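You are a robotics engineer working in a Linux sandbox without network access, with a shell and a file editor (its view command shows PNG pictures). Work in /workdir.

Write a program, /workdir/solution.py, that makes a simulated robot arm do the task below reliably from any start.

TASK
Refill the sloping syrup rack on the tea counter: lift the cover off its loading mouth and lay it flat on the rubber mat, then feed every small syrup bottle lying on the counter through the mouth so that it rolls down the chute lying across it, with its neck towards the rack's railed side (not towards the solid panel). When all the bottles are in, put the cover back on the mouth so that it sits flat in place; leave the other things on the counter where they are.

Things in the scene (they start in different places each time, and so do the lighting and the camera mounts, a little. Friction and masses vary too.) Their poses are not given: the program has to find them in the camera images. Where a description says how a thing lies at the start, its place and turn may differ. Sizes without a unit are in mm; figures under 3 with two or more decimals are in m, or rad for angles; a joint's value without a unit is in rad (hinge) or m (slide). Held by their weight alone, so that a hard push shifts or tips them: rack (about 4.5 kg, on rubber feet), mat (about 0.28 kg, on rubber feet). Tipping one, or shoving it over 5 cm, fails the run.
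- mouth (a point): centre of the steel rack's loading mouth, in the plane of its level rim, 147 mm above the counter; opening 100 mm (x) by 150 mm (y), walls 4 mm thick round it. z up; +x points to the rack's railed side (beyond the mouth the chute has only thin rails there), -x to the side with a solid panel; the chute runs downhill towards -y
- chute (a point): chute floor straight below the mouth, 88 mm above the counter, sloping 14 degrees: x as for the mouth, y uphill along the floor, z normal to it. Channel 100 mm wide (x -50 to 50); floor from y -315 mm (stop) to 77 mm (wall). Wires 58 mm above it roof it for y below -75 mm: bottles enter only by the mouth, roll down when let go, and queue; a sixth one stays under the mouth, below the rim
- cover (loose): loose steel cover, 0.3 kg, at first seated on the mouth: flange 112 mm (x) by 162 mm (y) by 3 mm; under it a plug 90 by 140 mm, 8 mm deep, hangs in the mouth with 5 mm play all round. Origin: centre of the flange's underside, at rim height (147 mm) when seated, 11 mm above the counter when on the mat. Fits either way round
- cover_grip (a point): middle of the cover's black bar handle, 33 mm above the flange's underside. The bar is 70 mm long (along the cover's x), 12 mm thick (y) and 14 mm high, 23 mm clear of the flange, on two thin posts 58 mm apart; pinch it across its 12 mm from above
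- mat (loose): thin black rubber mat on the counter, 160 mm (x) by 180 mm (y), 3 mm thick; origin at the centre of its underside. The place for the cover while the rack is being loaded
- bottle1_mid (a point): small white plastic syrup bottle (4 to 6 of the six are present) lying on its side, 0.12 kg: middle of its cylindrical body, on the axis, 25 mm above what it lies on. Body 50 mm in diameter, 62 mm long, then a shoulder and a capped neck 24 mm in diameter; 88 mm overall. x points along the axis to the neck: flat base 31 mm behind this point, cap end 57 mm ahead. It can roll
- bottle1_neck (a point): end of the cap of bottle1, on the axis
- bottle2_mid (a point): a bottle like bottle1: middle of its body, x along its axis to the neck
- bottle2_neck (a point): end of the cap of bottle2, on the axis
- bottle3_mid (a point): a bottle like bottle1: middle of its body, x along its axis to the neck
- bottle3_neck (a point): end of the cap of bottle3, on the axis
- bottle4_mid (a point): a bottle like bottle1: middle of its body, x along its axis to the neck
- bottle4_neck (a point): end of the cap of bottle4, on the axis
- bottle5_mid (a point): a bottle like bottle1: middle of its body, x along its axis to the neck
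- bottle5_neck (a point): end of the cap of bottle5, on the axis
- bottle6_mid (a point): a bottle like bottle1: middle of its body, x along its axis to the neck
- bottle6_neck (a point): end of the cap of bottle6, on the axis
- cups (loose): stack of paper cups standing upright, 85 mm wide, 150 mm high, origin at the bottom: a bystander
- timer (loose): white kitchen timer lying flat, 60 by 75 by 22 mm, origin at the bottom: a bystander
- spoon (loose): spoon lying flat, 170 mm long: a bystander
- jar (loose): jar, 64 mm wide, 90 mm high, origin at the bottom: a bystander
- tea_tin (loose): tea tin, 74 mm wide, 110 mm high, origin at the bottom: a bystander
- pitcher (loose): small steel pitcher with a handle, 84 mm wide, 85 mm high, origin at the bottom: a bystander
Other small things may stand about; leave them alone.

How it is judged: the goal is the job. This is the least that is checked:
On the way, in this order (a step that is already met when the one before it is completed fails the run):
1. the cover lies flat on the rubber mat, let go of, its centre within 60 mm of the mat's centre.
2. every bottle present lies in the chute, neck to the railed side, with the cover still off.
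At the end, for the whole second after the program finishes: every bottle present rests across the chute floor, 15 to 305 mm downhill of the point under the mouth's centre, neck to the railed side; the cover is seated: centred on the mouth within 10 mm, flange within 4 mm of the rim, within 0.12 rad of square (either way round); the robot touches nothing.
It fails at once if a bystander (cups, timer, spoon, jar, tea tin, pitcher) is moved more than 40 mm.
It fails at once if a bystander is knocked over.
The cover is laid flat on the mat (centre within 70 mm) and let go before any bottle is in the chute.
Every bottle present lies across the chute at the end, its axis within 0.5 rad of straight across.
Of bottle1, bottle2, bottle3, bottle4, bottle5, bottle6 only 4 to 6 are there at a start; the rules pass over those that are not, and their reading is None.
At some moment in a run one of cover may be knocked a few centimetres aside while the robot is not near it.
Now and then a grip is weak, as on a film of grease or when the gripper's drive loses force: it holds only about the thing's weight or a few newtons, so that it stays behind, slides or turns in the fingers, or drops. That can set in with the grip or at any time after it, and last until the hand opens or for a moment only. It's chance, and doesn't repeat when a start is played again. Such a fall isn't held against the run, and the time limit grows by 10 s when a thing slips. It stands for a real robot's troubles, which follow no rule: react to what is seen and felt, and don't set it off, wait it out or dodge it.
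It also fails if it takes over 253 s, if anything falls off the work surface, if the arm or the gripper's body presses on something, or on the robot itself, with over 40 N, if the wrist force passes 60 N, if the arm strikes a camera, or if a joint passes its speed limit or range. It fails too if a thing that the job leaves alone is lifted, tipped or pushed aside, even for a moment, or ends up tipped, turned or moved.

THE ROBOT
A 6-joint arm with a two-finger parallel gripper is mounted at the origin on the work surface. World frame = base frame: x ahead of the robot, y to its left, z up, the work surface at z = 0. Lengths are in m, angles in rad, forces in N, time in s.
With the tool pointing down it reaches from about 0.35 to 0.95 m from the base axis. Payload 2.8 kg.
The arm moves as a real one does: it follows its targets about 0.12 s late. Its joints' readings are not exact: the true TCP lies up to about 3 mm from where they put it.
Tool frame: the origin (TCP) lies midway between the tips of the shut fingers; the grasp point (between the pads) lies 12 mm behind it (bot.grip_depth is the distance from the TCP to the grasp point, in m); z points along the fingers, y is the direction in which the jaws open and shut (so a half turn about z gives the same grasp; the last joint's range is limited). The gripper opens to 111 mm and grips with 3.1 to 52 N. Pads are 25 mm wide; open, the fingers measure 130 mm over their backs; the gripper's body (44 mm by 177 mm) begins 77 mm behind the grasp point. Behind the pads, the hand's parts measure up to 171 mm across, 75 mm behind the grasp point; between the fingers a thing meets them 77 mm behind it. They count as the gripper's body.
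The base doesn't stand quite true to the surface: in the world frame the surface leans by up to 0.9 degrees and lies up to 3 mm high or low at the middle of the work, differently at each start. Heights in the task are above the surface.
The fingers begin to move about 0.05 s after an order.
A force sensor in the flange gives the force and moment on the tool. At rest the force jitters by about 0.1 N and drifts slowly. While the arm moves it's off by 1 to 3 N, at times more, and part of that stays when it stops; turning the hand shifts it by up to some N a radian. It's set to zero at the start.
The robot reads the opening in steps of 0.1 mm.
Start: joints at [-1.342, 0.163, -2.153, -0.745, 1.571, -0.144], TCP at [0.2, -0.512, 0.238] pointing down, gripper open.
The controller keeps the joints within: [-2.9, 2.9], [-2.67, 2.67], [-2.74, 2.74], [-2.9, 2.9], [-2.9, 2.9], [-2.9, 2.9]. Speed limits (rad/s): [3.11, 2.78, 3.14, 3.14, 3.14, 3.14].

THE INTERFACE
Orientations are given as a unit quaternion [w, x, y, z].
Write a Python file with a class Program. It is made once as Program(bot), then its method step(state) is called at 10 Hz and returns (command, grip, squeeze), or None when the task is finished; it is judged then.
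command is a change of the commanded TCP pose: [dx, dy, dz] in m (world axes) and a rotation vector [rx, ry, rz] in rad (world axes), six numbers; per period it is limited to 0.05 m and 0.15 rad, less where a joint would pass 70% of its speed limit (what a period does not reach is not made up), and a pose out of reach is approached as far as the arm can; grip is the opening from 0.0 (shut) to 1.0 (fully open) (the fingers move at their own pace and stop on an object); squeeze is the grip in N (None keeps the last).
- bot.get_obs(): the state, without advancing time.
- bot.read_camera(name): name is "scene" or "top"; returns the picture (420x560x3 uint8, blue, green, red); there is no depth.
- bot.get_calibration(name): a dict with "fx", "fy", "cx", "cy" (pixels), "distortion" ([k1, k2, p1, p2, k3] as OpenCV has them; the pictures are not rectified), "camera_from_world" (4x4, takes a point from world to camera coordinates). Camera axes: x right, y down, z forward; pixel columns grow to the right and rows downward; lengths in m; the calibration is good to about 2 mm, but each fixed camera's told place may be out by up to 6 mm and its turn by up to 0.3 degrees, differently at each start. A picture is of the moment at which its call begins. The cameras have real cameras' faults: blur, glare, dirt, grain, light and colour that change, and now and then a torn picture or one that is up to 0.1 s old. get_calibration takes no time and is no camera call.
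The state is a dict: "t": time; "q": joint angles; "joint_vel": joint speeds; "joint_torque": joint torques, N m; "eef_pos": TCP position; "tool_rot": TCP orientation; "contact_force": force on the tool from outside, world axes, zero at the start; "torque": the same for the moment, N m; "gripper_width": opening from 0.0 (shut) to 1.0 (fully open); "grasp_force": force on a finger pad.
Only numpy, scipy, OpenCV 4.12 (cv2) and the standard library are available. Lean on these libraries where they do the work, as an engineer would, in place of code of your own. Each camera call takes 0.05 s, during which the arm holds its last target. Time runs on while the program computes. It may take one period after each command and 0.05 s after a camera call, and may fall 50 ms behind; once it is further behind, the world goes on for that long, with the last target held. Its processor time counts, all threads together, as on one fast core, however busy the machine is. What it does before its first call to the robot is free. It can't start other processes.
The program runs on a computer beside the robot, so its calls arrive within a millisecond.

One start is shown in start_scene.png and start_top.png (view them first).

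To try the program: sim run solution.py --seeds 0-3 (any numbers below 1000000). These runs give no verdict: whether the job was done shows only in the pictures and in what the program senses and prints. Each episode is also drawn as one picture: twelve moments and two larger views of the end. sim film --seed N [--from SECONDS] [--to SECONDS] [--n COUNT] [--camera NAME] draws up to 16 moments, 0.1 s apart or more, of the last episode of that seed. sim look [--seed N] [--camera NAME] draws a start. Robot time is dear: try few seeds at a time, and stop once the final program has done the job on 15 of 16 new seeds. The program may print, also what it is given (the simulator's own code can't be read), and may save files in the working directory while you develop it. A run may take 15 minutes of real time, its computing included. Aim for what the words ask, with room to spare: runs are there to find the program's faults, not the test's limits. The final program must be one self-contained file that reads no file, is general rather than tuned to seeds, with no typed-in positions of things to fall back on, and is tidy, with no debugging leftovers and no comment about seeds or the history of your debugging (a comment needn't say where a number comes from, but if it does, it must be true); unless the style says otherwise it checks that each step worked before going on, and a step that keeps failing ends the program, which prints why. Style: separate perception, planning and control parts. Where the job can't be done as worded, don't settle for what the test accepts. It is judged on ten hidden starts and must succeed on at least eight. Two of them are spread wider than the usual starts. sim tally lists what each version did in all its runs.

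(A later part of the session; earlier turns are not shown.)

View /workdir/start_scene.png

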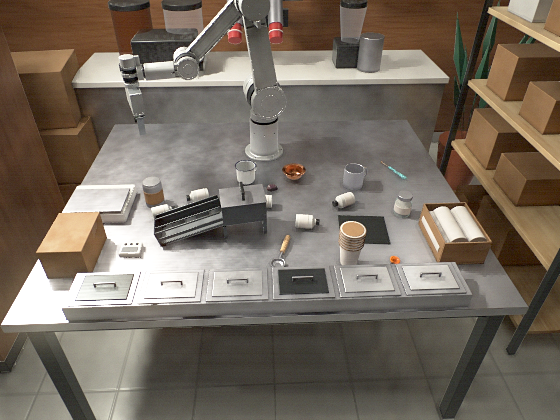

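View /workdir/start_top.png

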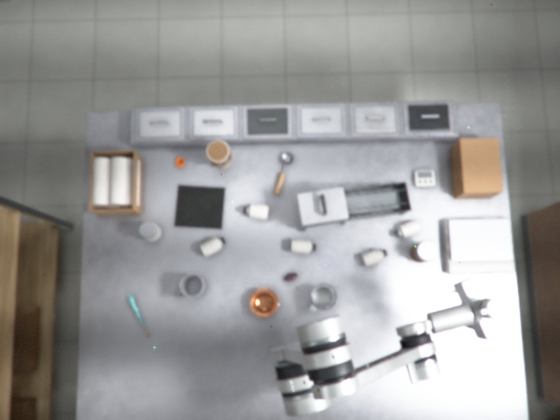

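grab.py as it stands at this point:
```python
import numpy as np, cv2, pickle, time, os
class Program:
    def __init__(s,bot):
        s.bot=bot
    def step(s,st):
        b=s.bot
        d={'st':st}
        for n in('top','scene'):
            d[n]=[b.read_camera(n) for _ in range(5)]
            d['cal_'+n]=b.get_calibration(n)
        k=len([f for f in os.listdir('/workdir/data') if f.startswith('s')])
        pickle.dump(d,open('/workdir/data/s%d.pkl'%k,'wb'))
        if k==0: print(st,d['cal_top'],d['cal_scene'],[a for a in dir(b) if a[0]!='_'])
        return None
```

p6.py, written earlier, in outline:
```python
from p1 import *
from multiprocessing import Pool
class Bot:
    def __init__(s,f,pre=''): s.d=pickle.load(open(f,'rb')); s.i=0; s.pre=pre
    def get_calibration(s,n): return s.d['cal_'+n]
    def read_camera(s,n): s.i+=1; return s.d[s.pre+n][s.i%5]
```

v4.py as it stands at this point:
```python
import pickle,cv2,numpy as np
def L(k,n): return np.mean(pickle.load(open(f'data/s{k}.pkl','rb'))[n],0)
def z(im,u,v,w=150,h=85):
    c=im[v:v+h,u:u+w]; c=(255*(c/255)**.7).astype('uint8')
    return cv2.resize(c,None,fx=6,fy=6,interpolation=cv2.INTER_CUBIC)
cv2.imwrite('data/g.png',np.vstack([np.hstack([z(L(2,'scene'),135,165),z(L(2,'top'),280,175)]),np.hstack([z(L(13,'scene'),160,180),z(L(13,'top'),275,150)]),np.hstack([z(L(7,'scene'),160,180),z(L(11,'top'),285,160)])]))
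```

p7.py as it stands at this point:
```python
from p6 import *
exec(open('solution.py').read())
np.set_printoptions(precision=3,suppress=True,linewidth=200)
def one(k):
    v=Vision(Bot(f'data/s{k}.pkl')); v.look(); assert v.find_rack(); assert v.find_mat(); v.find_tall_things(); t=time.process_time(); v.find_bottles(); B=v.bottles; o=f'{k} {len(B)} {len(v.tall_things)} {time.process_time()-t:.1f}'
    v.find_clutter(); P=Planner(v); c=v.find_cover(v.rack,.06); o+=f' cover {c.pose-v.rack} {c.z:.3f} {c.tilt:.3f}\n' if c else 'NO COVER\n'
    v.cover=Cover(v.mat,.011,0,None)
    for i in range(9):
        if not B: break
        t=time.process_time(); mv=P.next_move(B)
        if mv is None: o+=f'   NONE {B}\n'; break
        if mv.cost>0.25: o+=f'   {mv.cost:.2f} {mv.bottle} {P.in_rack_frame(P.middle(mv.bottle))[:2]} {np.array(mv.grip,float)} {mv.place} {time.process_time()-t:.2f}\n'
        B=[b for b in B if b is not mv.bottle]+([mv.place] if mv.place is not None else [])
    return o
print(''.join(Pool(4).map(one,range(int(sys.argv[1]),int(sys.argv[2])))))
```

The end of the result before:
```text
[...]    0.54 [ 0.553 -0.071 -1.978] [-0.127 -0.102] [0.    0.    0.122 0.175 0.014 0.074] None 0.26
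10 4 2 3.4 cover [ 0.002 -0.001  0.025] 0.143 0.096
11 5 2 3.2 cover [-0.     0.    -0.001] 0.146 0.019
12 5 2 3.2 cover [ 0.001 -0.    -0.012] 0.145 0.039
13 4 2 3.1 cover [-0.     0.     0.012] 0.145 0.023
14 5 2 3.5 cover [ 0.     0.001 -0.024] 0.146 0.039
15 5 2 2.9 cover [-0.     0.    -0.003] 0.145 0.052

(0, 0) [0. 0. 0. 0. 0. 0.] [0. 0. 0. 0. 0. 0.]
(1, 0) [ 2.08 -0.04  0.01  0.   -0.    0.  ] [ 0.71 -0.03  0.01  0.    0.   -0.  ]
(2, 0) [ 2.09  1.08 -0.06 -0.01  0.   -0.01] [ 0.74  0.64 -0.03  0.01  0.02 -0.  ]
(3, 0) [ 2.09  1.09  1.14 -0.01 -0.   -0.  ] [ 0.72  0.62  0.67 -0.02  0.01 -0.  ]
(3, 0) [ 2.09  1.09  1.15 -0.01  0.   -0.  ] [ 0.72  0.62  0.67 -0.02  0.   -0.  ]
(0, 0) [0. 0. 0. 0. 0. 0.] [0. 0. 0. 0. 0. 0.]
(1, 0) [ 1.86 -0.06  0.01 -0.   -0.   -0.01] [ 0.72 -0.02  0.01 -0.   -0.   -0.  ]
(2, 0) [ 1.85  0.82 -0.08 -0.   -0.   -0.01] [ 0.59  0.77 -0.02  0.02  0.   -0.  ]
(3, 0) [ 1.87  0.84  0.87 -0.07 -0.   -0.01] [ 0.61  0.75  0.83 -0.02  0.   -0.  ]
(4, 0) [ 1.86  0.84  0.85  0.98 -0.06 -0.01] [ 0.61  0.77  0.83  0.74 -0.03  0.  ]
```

```bash
cd /workdir; export OMP_NUM_THREADS=1; sed -i "s#k=len.*#k=100000+int(abs(d['cal_top']['camera_from_world'][0][3])*1e7)%100000#" grab.py; sim run grab.py --seeds 100-129 | grep -c ran; i=16; for f in data/s1?????.pkl; do mv $f data/s$i.pkl; i=$((i+1)); done; echo $i
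cat > p9.py <<'E'
from p6 import *
exec(open('solution.py').read())
np.set_printoptions(precision=3,suppress=True,linewidth=200)
def one(k):
    v=Vision(Bot(f'data/s{k}.pkl')); v.look(); assert v.find_rack(),k; assert v.find_mat(),k; v.find_tall_things(); v.find_bottles(); B=v.bottles; o=f'{k} n={len(B)} tall={len(v.tall_things)} {v.rack} '
    v.find_clutter(); P=Planner(v); c=v.find_cover(v.rack,.09); o+=f' cover {c.pose-v.rack} {c.z:.3f} {c.tilt:.3f}\n' if c else 'NO COVER\n'
    im=cv2.resize(v.top.colour.astype('uint8'),None,fx=2,fy=2,interpolation=cv2.INTER_CUBIC)
    Q=lambda p:tuple((v.top.project(np.array(p))*2+.5).astype(int))
    for b in B:
        cv2.line(im,Q([*b[:2],.025]),Q(np.r_[b[:2],.025]+heading(b[2])*.057),(0,0,255),2)
        f=v.fit_bottle_from_above(b); g=fit_bottle(v.scene,b,.025,v.slant,v.backdrop(),v.scene.silhouette(v.placed_rack(RACK),2)|v.behind_tall_things())
        if f is None or f.score<.86 or (g and g.score<.5): o+=f'      weak {b} {f and round(f.score,2)} {g and round(g.score,2)} {f and np.array(list(f.mix.values()))}\n'
    for x,y,r,h in v.tall_things: cv2.circle(im,Q([x,y,h]),int(r*580),(0,255,0))
    cv2.circle(im,Q([*v.mat[:2],0]),4,(0,255,0)); cv2.putText(im,str(k),(270,665),0,.7,(0,255,255))
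    v.cover=Cover(v.mat,.011,0,None)
    for i in range(9):
        if not B: break
        t=time.process_time(); mv=P.next_move(B)
        if mv is None: o+=f'   NONE {B}\n'; break
        if mv.cost>0.4: o+=f'   {mv.cost:.2f} {mv.bottle} {P.in_rack_frame(P.middle(mv.bottle))[:2]} {np.array(mv.grip,float)} {mv.place} {time.process_time()-t:.2f}\n'
        B=[b for b in B if b is not mv.bottle]+([mv.place] if mv.place is not None else [])
    return o,im[290:680,260:900]
r=Pool(4).map(one,eval(sys.argv[1]))
print(''.join(a for a,_ in r))
for i in range(0,len(r),15): cv2.imwrite(f'data/g{i//15}.png',tile([b for _,b in r][i:i+15],3))
E
python3 p9.py "list(range(16,46))+[4]"
```

View /workdir/data/g0.png

View /workdir/data/g1.png

```text
30
46
16 n=5 tall=2 [ 0.707 -0.122  0.014]  cover [0.001 0.    0.004] 0.146 0.037
      weak [ 0.541 -0.383 -0.946] 0.95 0.35 [-0.202 -0.056 -0.065  0.266  0.554 -0.513]
      weak [0.498 0.066 0.858] 0.84 0.83 [-0.138 -0.282 -0.711 -0.162  0.446 -0.18 ]
17 n=5 tall=2 [ 0.601  0.015 -0.006]  cover [-0.     0.     0.006] 0.145 0.019
18 n=5 tall=2 [ 0.54  -0.04   0.132]  cover [ 0.001 -0.     0.008] 0.143 0.048
   0.44 [0.417 0.069 1.276] [-0.108  0.124] [0.    0.    0.    0.175 0.014 0.074] None 0.72
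   0.89 [ 0.357 -0.395 -0.442] [-0.227 -0.327] [ 0.     0.    -0.244  0.175  0.014  0.062] None 0.55
19 n=4 tall=2 [ 0.609 -0.027  0.174]  cover [ 0.    -0.001  0.02 ] 0.146 0.018
      weak [ 0.435 -0.324 -2.046] 0.84 0.7 [-0.145 -0.094  0.072 -0.054  0.409 -0.576]
      weak [ 0.394 -0.446  4.811] 0.86 0.75 [-0.376 -0.186  0.095 -0.366  0.602 -0.513]
   0.46 [ 0.394 -0.446  4.811] [-0.284 -0.376] [ 0.     0.    -0.244  0.     0.003  0.062] None 0.17
20 n=4 tall=1 [ 0.684 -0.011  0.098]  cover [-0.    0.    0.01] 0.146 0.032
      weak [ 0.496 -0.42  -0.808] 0.9 0.49 [-0.119  0.136 -0.079 -0.077  0.402 -0.462]
21 n=6 tall=2 [0.566 0.08  0.296]  cover [ 0.    -0.     0.005] 0.146 0.076
   0.89 [0.47  0.199 0.919] [-0.057  0.141] [ 0.     0.    -0.244  0.175  0.014  0.062] None 0.63
22 n=6 tall=2 [ 0.639  0.041 -0.039]  cover [0.    0.    0.023] 0.146 0.023
23 n=6 tall=2 [ 0.661 -0.095  0.2  ]  cover [-0.003  0.    -0.022] 0.152 0.087
24 n=4 tall=2 [0.662 0.082 0.254]  cover [0.001 0.001 0.007] 0.145 0.072
   1.60 [0.551 0.013 4.995] [-0.125 -0.039] [0.    0.    0.349 0.    0.003 0.062] None 1.18
25 n=6 tall=2 [ 0.661 -0.094  0.017]  cover [0.    0.    0.004] 0.146 0.043
26 n=4 tall=2 [ 0.664 -0.096  0.102]  cover [ 0.    -0.001  0.007] 0.145 0.039
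   0.83 [ 0.529 -0.019 -1.61 ] [-0.127  0.09 ] [ 0.     0.     0.    -0.349 -0.01   0.074] None 0.54
27 n=4 tall=2 [0.704 0.007 0.022]  cover [0.001 0.001 0.021] 0.144 0.083
28 n=4 tall=2 [0.555 0.081 0.068]  cover [ 0.    -0.001  0.006] 0.146 0.025
   NONE [array([0.463, 0.062, 1.167])]
29 n=5 tall=2 [ 0.675 -0.02   0.123]  cover [ 0.    -0.     0.019] 0.146 0.030
      weak [ 0.541 -0.332 -0.239] 0.93 0.17 [-0.282 -0.233 -0.012  0.466  0.671 -0.382]
30 n=4 tall=2 [0.63  0.034 0.161]  cover [ 0.001  0.001 -0.004] 0.148 0.030
31 n=4 tall=2 [0.702 0.019 0.068]  cover [ 0.001 -0.     0.009] 0.145 0.036
32 n=4 tall=2 [ 0.627 -0.01   0.262]  cover [ 0.     0.    -0.006] 0.146 0.033
   0.89 [ 0.511 -0.063  2.154] [-0.126 -0.021] [ 0.     0.    -0.244  0.175  0.014  0.062] None 0.52
33 n=3 tall=2 [0.569 0.029 0.204]  cover [0.001 0.001 0.011] 0.145 0.028
      weak [ 0.53   0.293 -1.776] 0.79 0.69 [-0.185 -0.137  0.299 -0.028  0.565 -0.354]
34 n=6 tall=2 [ 0.602 -0.096  0.236]  cover [ 0.    -0.     0.007] 0.145 0.038
   0.44 [0.582 0.05  0.835] [0.014 0.147] [0.    0.    0.    0.175 0.014 0.074] None 0.18
35 n=5 tall=2 [ 0.697 -0.069  0.013]  cover [0.001 0.    0.002] 0.145 0.051
      weak [ 0.521 -0.41  -0.837] 0.95 0.34 [-0.177  0.02  -0.061  0.366  0.655 -0.49 ]
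   0.47 [ 0.564 -0.124  1.388] [-0.135 -0.053] [ 0.     0.    -0.244  0.     0.003  0.074] None 0.19
36 n=4 tall=2 [0.558 0.087 0.159]  cover [-0.     0.    -0.006] 0.145 0.031
      weak [ 0.427 -0.398 -0.008] 0.84 0.76 [-0.245 -0.256 -0.167 -0.142  0.47  -0.578]
37 n=6 tall=2 [0.632 0.076 0.149]  cover [0.    0.001 0.004] 0.147 0.044
38 n=4 tall=2 [ 0.613  0.139 -0.008]  cover [-0.     0.    -0.013] 0.146 0.028
39 n=2 tall=2 [0.698 0.042 0.048]  cover [0.    0.    0.017] 0.145 0.035
40 n=6 tall=2 [ 0.576 -0.05  -0.036]  cover [-0.     0.001 -0.005] 0.147 0.076
      weak [ 0.444 -0.016  0.268] 0.85 None [-0.239 -0.002 -0.517  0.247  0.402 -0.461]
   0.44 [ 0.419 -0.383 -0.192] [-0.144 -0.338] [0.    0.    0.    0.175 0.014 0.074] None 0.49
   0.62 [ 0.437 -0.157  1.29 ] [-0.135 -0.112] [ 0.     0.    -0.244 -0.175  0.003  0.062] None 0.32
41 n=5 tall=2 [ 0.59  -0.006  0.175]  cover [-0.     0.     0.004] 0.145 0.024
      weak [ 0.38  -0.393 -1.059] 0.83 0.57 [-0.135 -0.141 -0.034 -0.167  0.527 -0.412]
   0.54 [ 0.38  -0.393 -1.059] [-0.275 -0.345] [ 0.     0.    -0.244  0.     0.003  0.074] None 0.16
42 n=6 tall=2 [ 0.613 -0.064  0.21 ]  cover [-0.    -0.     0.018] 0.147 0.012
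43 n=5 tall=2 [0.689 0.043 0.073]  cover [ 0.002 -0.001  0.024] 0.148 0.017
   0.71 [ 0.568 -0.082 -0.831] [-0.129 -0.116] [ 0.     0.     0.244 -0.175  0.003  0.062] None 0.39
44 n=5 tall=2 [0.563 0.142 0.276]  cover [-0.     0.001  0.008] 0.146 0.023
45 n=4 tall=2 [0.651 0.061 0.268]  cover [-0.    -0.     0.019] 0.146 0.016
      weak [0.378 0.31  1.604] 0.82 0.92 [-0.26  -0.263 -0.038 -0.173  0.541 -0.528]
4 n=5 tall=2 [0.697 0.111 0.046]  cover [ 0.     0.    -0.012] 0.145 0.039
```

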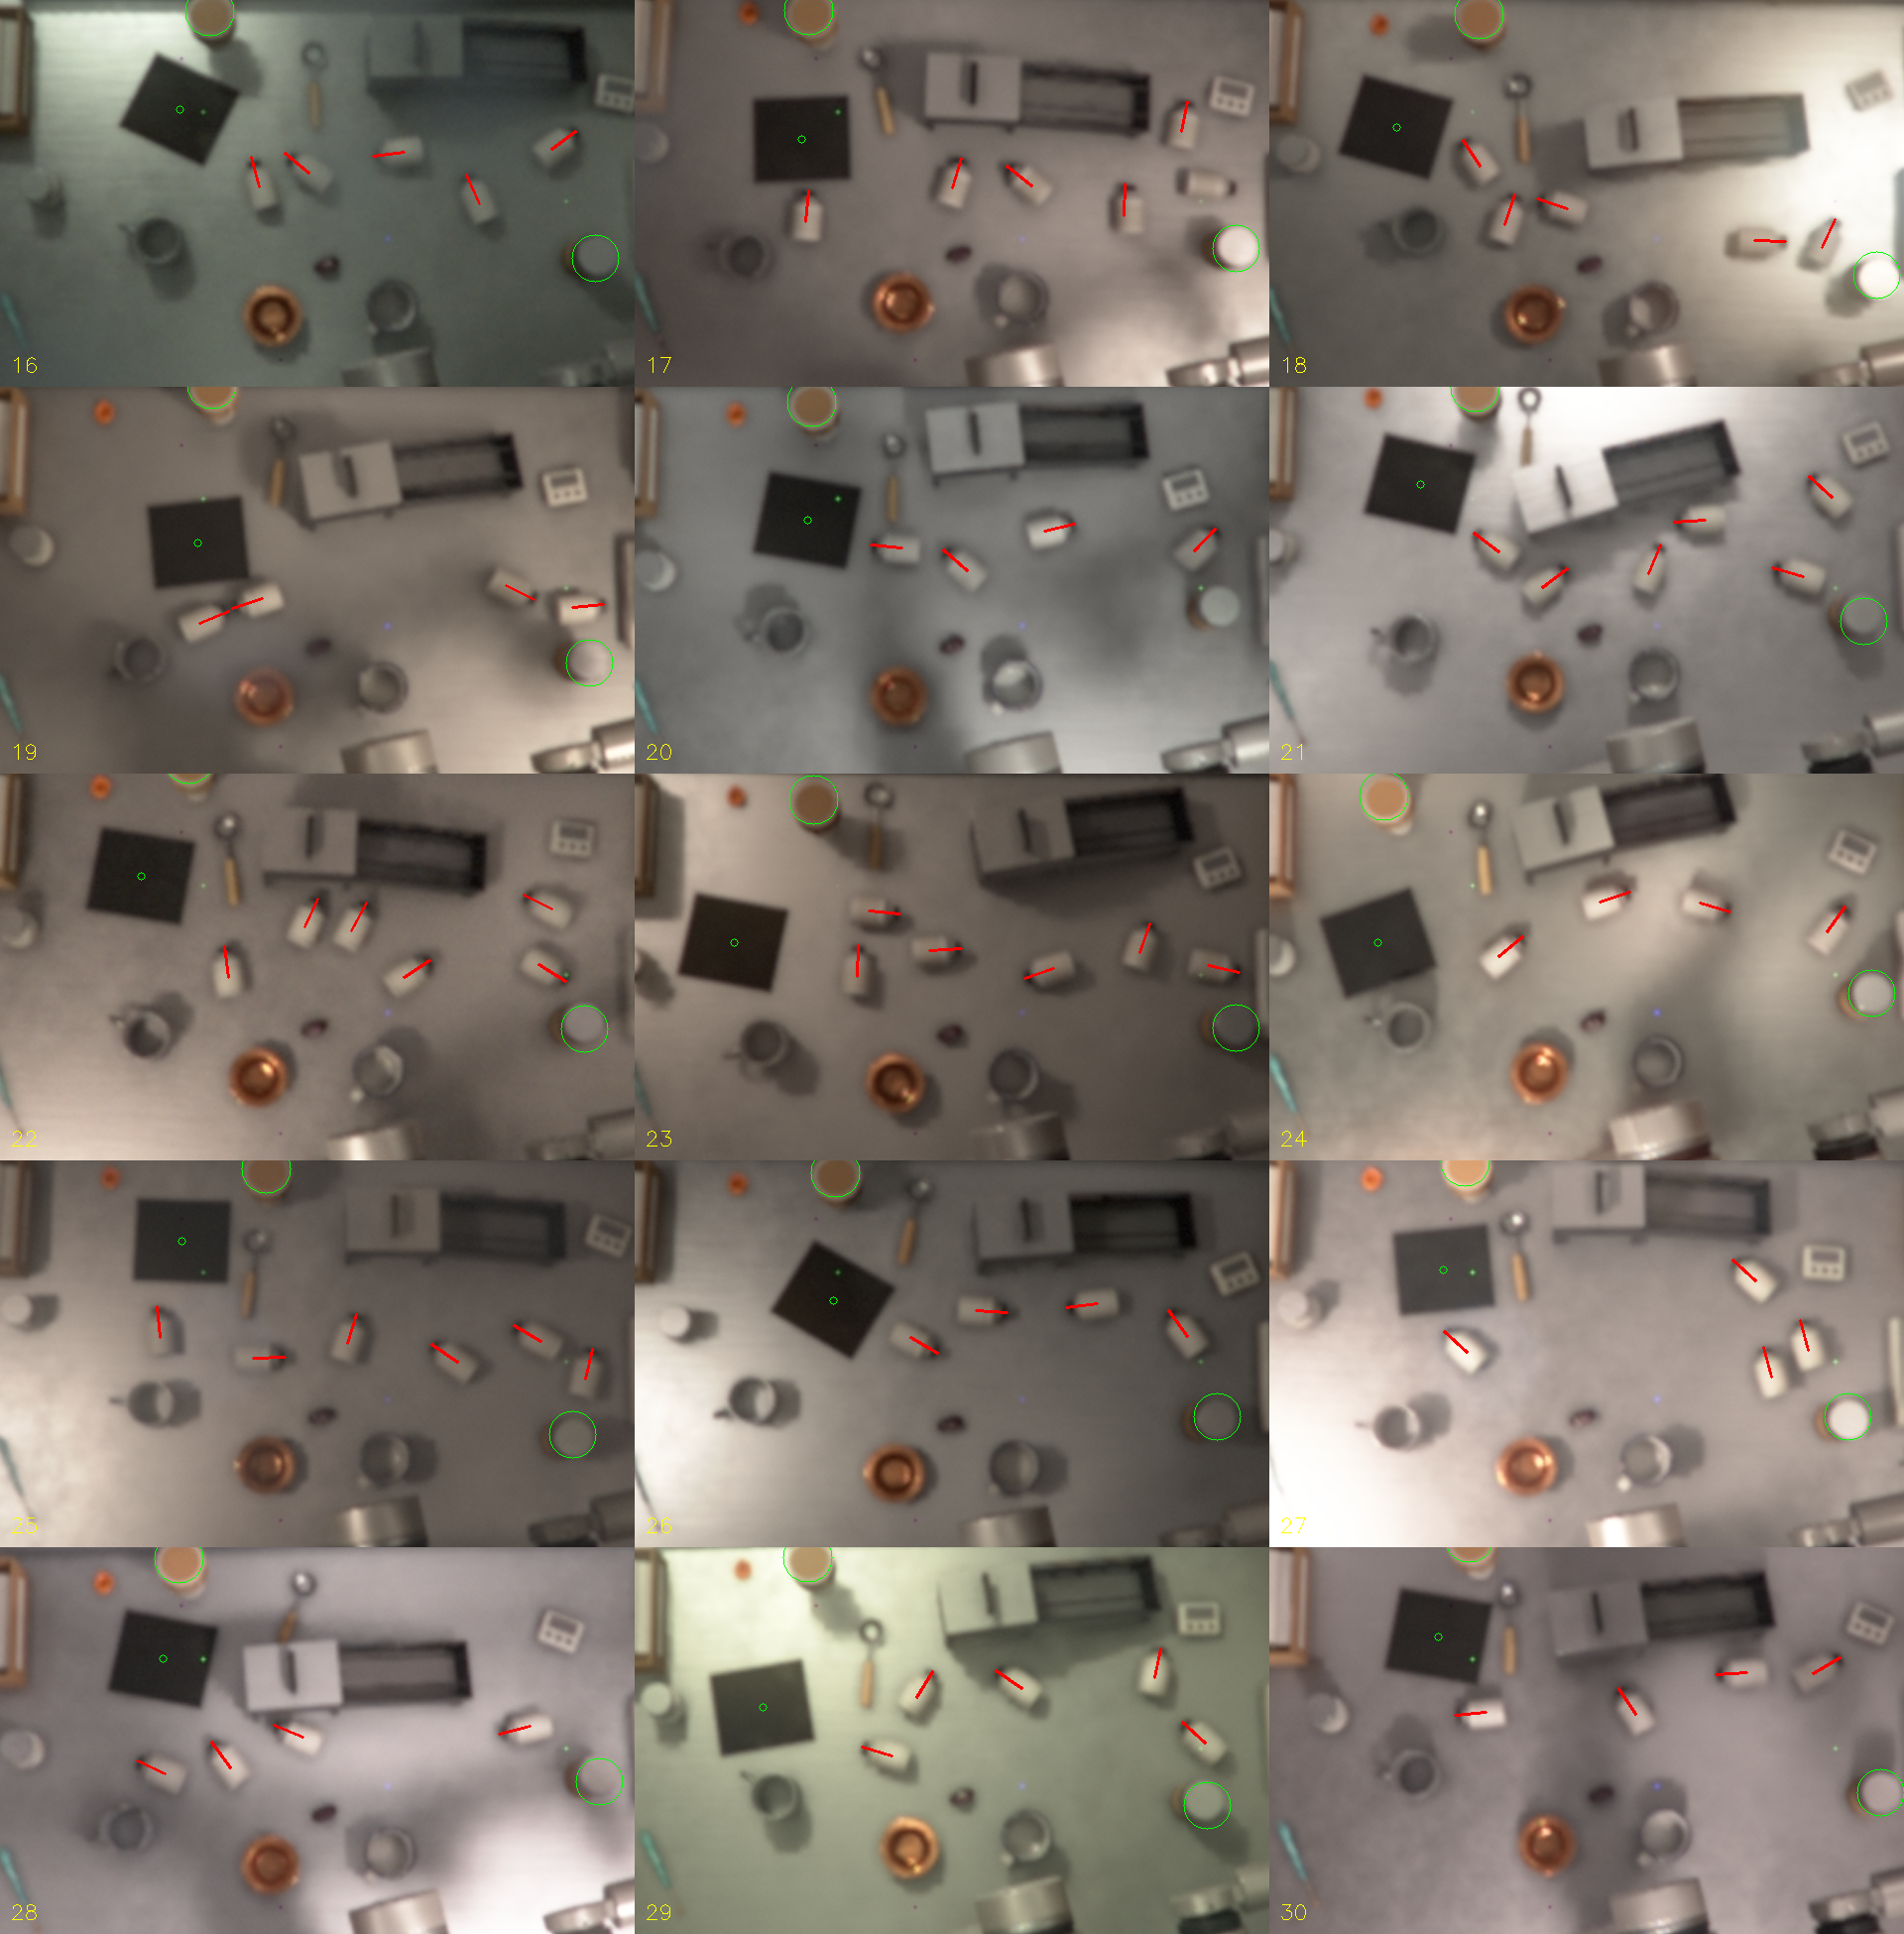

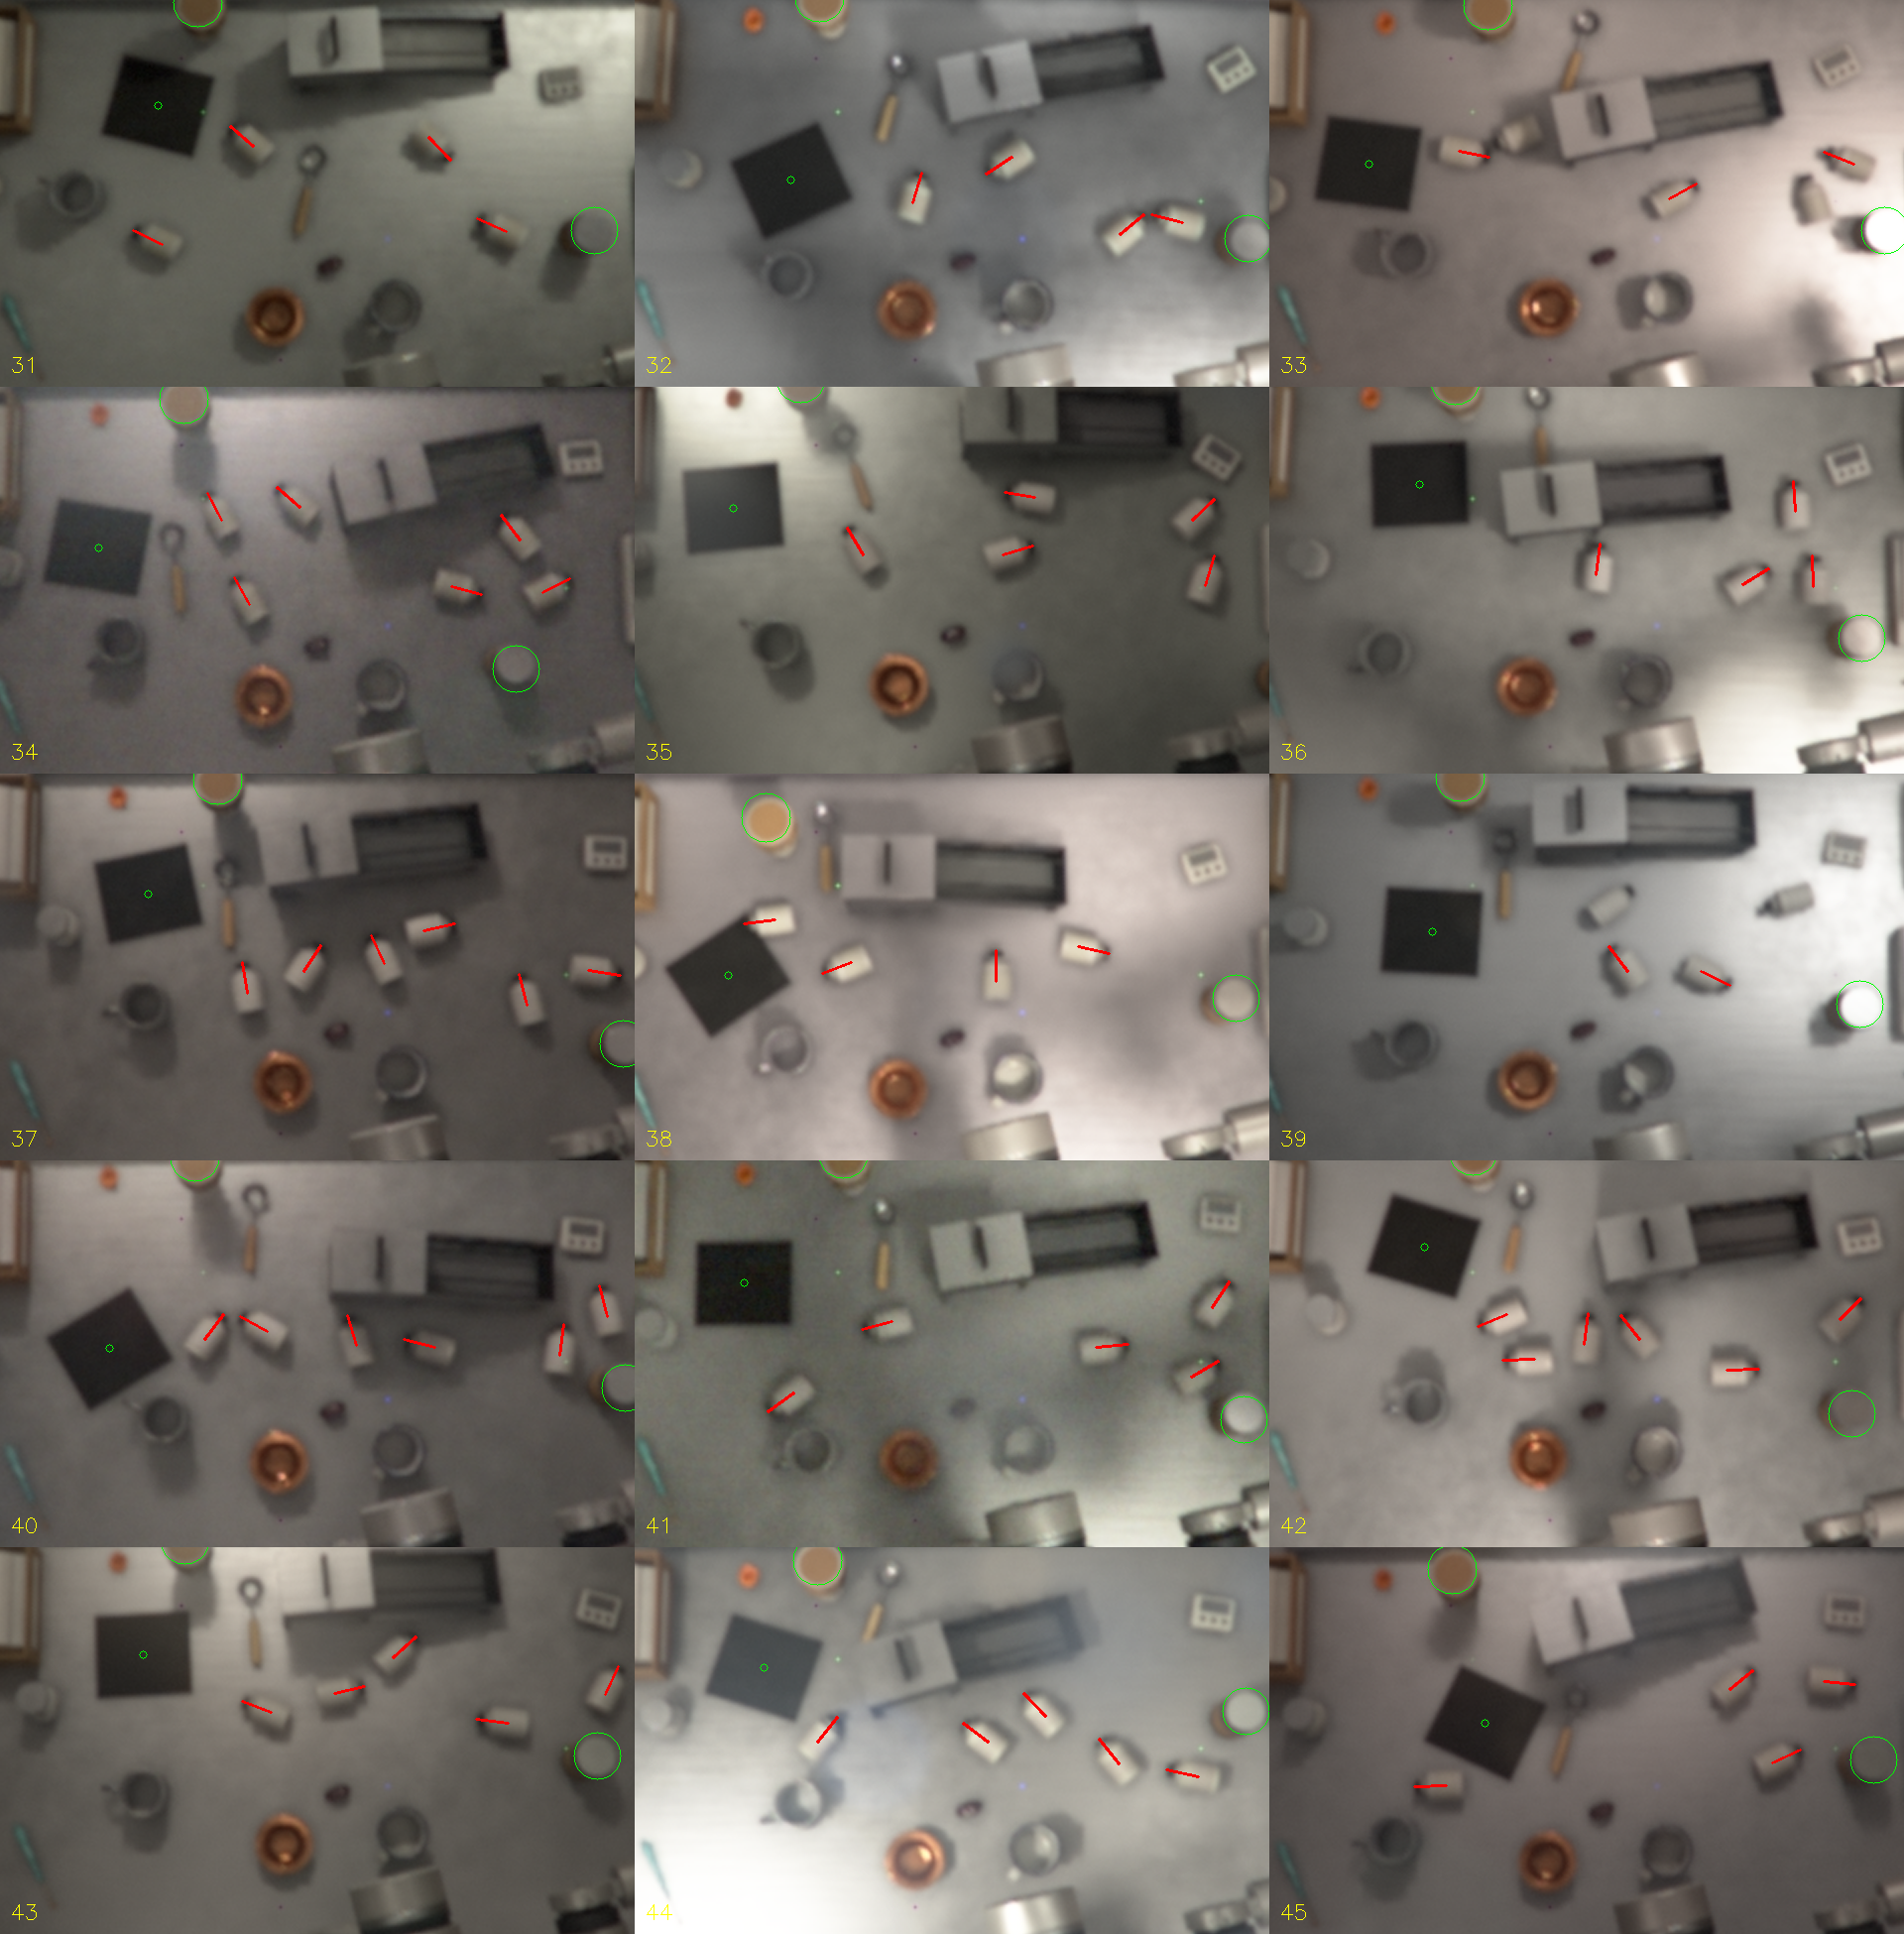

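```bash
cd /workdir; export OMP_NUM_THREADS=1; cat > p10.py <<'E'
from p6 import *
exec(open('solution.py').read())
np.set_printoptions(precision=3,suppress=True,linewidth=200)
def back(c,u,z):
    d=c.rotation.T@np.r_[(u-c.centre)/c.focal,1]; return c.position+d*(z-c.position[2])/d[2]
ims=[]
for k,px,py,yaw in[(17,1205-635,184,-1.7),(33,1518-1270,134,1.9),(33,1812-1270,200,.3),(39,1607-1270,906-774,-.9),(39,1793-1270,898-774,1.8)]:
    v=Vision(Bot(f'data/s{k}.pkl')); v.look(); v.find_rack(); v.find_mat(); v.find_tall_things()
    p=back(v.top,np.array([px*1.008+260,py*1.008+290])/2,.025); g=np.r_[p[:2],yaw]
    C=search(v.top,BOTTLE,.025,v.slant,np.arange(-np.pi,np.pi,np.pi/12),WORK_AREA,40,hidden=v.top.silhouette(v.placed_rack(RACK),0),plausible=looks_like_bottle)
    print(k,g,v.slant,[(i,c) for i,c in enumerate(C) if apart(c,g)<.03])
    for _ in range(3): f=fit_bottle(v.top,g,.025,v.slant,v.backdrop()); g=f.pose
    h=fit_bottle(v.scene,g,.025,v.slant,v.backdrop(),v.scene.silhouette(v.placed_rack(RACK),2))
    print('   ',g,f.score,np.array(list(f.mix.values())),h and h.score)
    for c in(v.top,v.scene):
        u=c.project(p).astype(int); ims.append(cv2.resize(c.colour[u[1]-22:u[1]+22,u[0]-22:u[0]+22].astype('uint8'),None,fx=7,fy=7,interpolation=cv2.INTER_CUBIC))
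cv2.imwrite('data/g.png',tile(ims,6))
v=Vision(Bot('data/s4.pkl')); v.look(); v.find_rack(); v.find_mat(); v.find_tall_things(); v.find_bottles()
for b in v.bottles: f=v.fit_bottle_from_above(b); print(b,f.score,np.array(list(f.mix.values())))
v=Vision(Bot('data/s20.pkl')); v.look(); view=v.scene.in_warmth()
for g in search(view,TIN_LABEL,0,v.slant,[0.],WORK_AREA,5,.006,.024): print(g,fit_level(view,TIN_LABEL,g,0,v.slant))
E
python3 p10.py
```

View /workdir/data/g.png

```text
17 [ 0.458 -0.414 -1.7  ] [0.4 0.7] [(5, array([ 0.46 , -0.408,  1.571]))]
    [ 0.458 -0.41  -1.679] 0.9415567222123639 [-0.433 -0.417  0.021 -0.107  0.639 -0.627] 0.6051461948371447
33 [0.559 0.185 1.9  ] [0.15 0.65] [(5, array([0.564, 0.18 , 2.094]))]
    [0.563 0.178 2.018] 0.723626864058984 [-0.378 -0.139 -0.337  0.139  0.515 -0.542] 0.4399230563311217
33 [ 0.433 -0.349  0.3  ] [0.15 0.65] [(1, array([ 0.424, -0.344,  0.262]))]
    [ 0.426 -0.353  0.278] 0.8863273732446938 [-0.504 -0.639 -0.023 -0.106  0.399 -0.666] 0.7828600749147274
39 [ 0.553 -0.011 -0.9  ] [-0.1  0.7] [(2, array([ 0.552, -0.004,  2.356]))]
    [ 0.553 -0.01  -0.957] 0.9575821215534556 [-0.317 -0.299  0.094 -0.114  0.503 -0.58 ] None
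39 [ 0.573 -0.351  1.8  ] [-0.1  0.7] []
    [ 0.572 -0.353  1.905] 0.9220296728877639 [-0.338 -0.388 -0.221 -0.035  0.075 -0.639] 0.9282895896024674
[ 0.464  0.075 -1.518] 0.9551035985498657 [-0.225  0.008 -0.322 -0.102  0.658 -0.446]
[ 0.489 -0.397 -1.727] 0.9608762592270607 [-0.171  0.088 -0.51  -0.169  0.555 -0.432]
[ 0.409 -0.21  -1.105] 0.9527947581335876 [-0.221  0.054 -0.531  0.056  0.581 -0.442]
[ 0.396 -0.357  1.692] 0.9437506226457378 [-0.166 -0.108  0.317  0.046  0.624 -0.442]
[0.425 0.409 6.088] 0.9313989298170927 [-0.444 -1.669  0.158  0.191  0.178 -1.406]
[0.272 0.118 0.   ] Fit(pose=array([0.279, 0.121, 0.006]), score=np.float64(0.06547244955286668), mix={'round': np.float64(0.05995645274067544)})
[0.206 0.13  0.   ] Fit(pose=array([ 0.212,  0.132, -0.363]), score=np.float64(0.0624162566061659), mix={'round': np.float64(0.0799778901675556)})
[0.722 0.616 0.   ] Fit(pose=array([ 0.742,  0.609, -0.184]), score=np.float64(0.07365332104126654), mix={'round': np.float64(-0.08654179127326031)})
[ 0.602 -0.056  0.   ] Fit(pose=array([ 0.609, -0.057, -0.346]), score=np.float64(0.06692855605504622), mix={'round': np.float64(0.02820176306456044)})
[0.59  0.298 0.   ] Fit(pose=array([ 0.594,  0.309, -0.623]), score=np.float64(0.28964232716189464), mix={'round': np.float64(0.13270501795538386)})
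```

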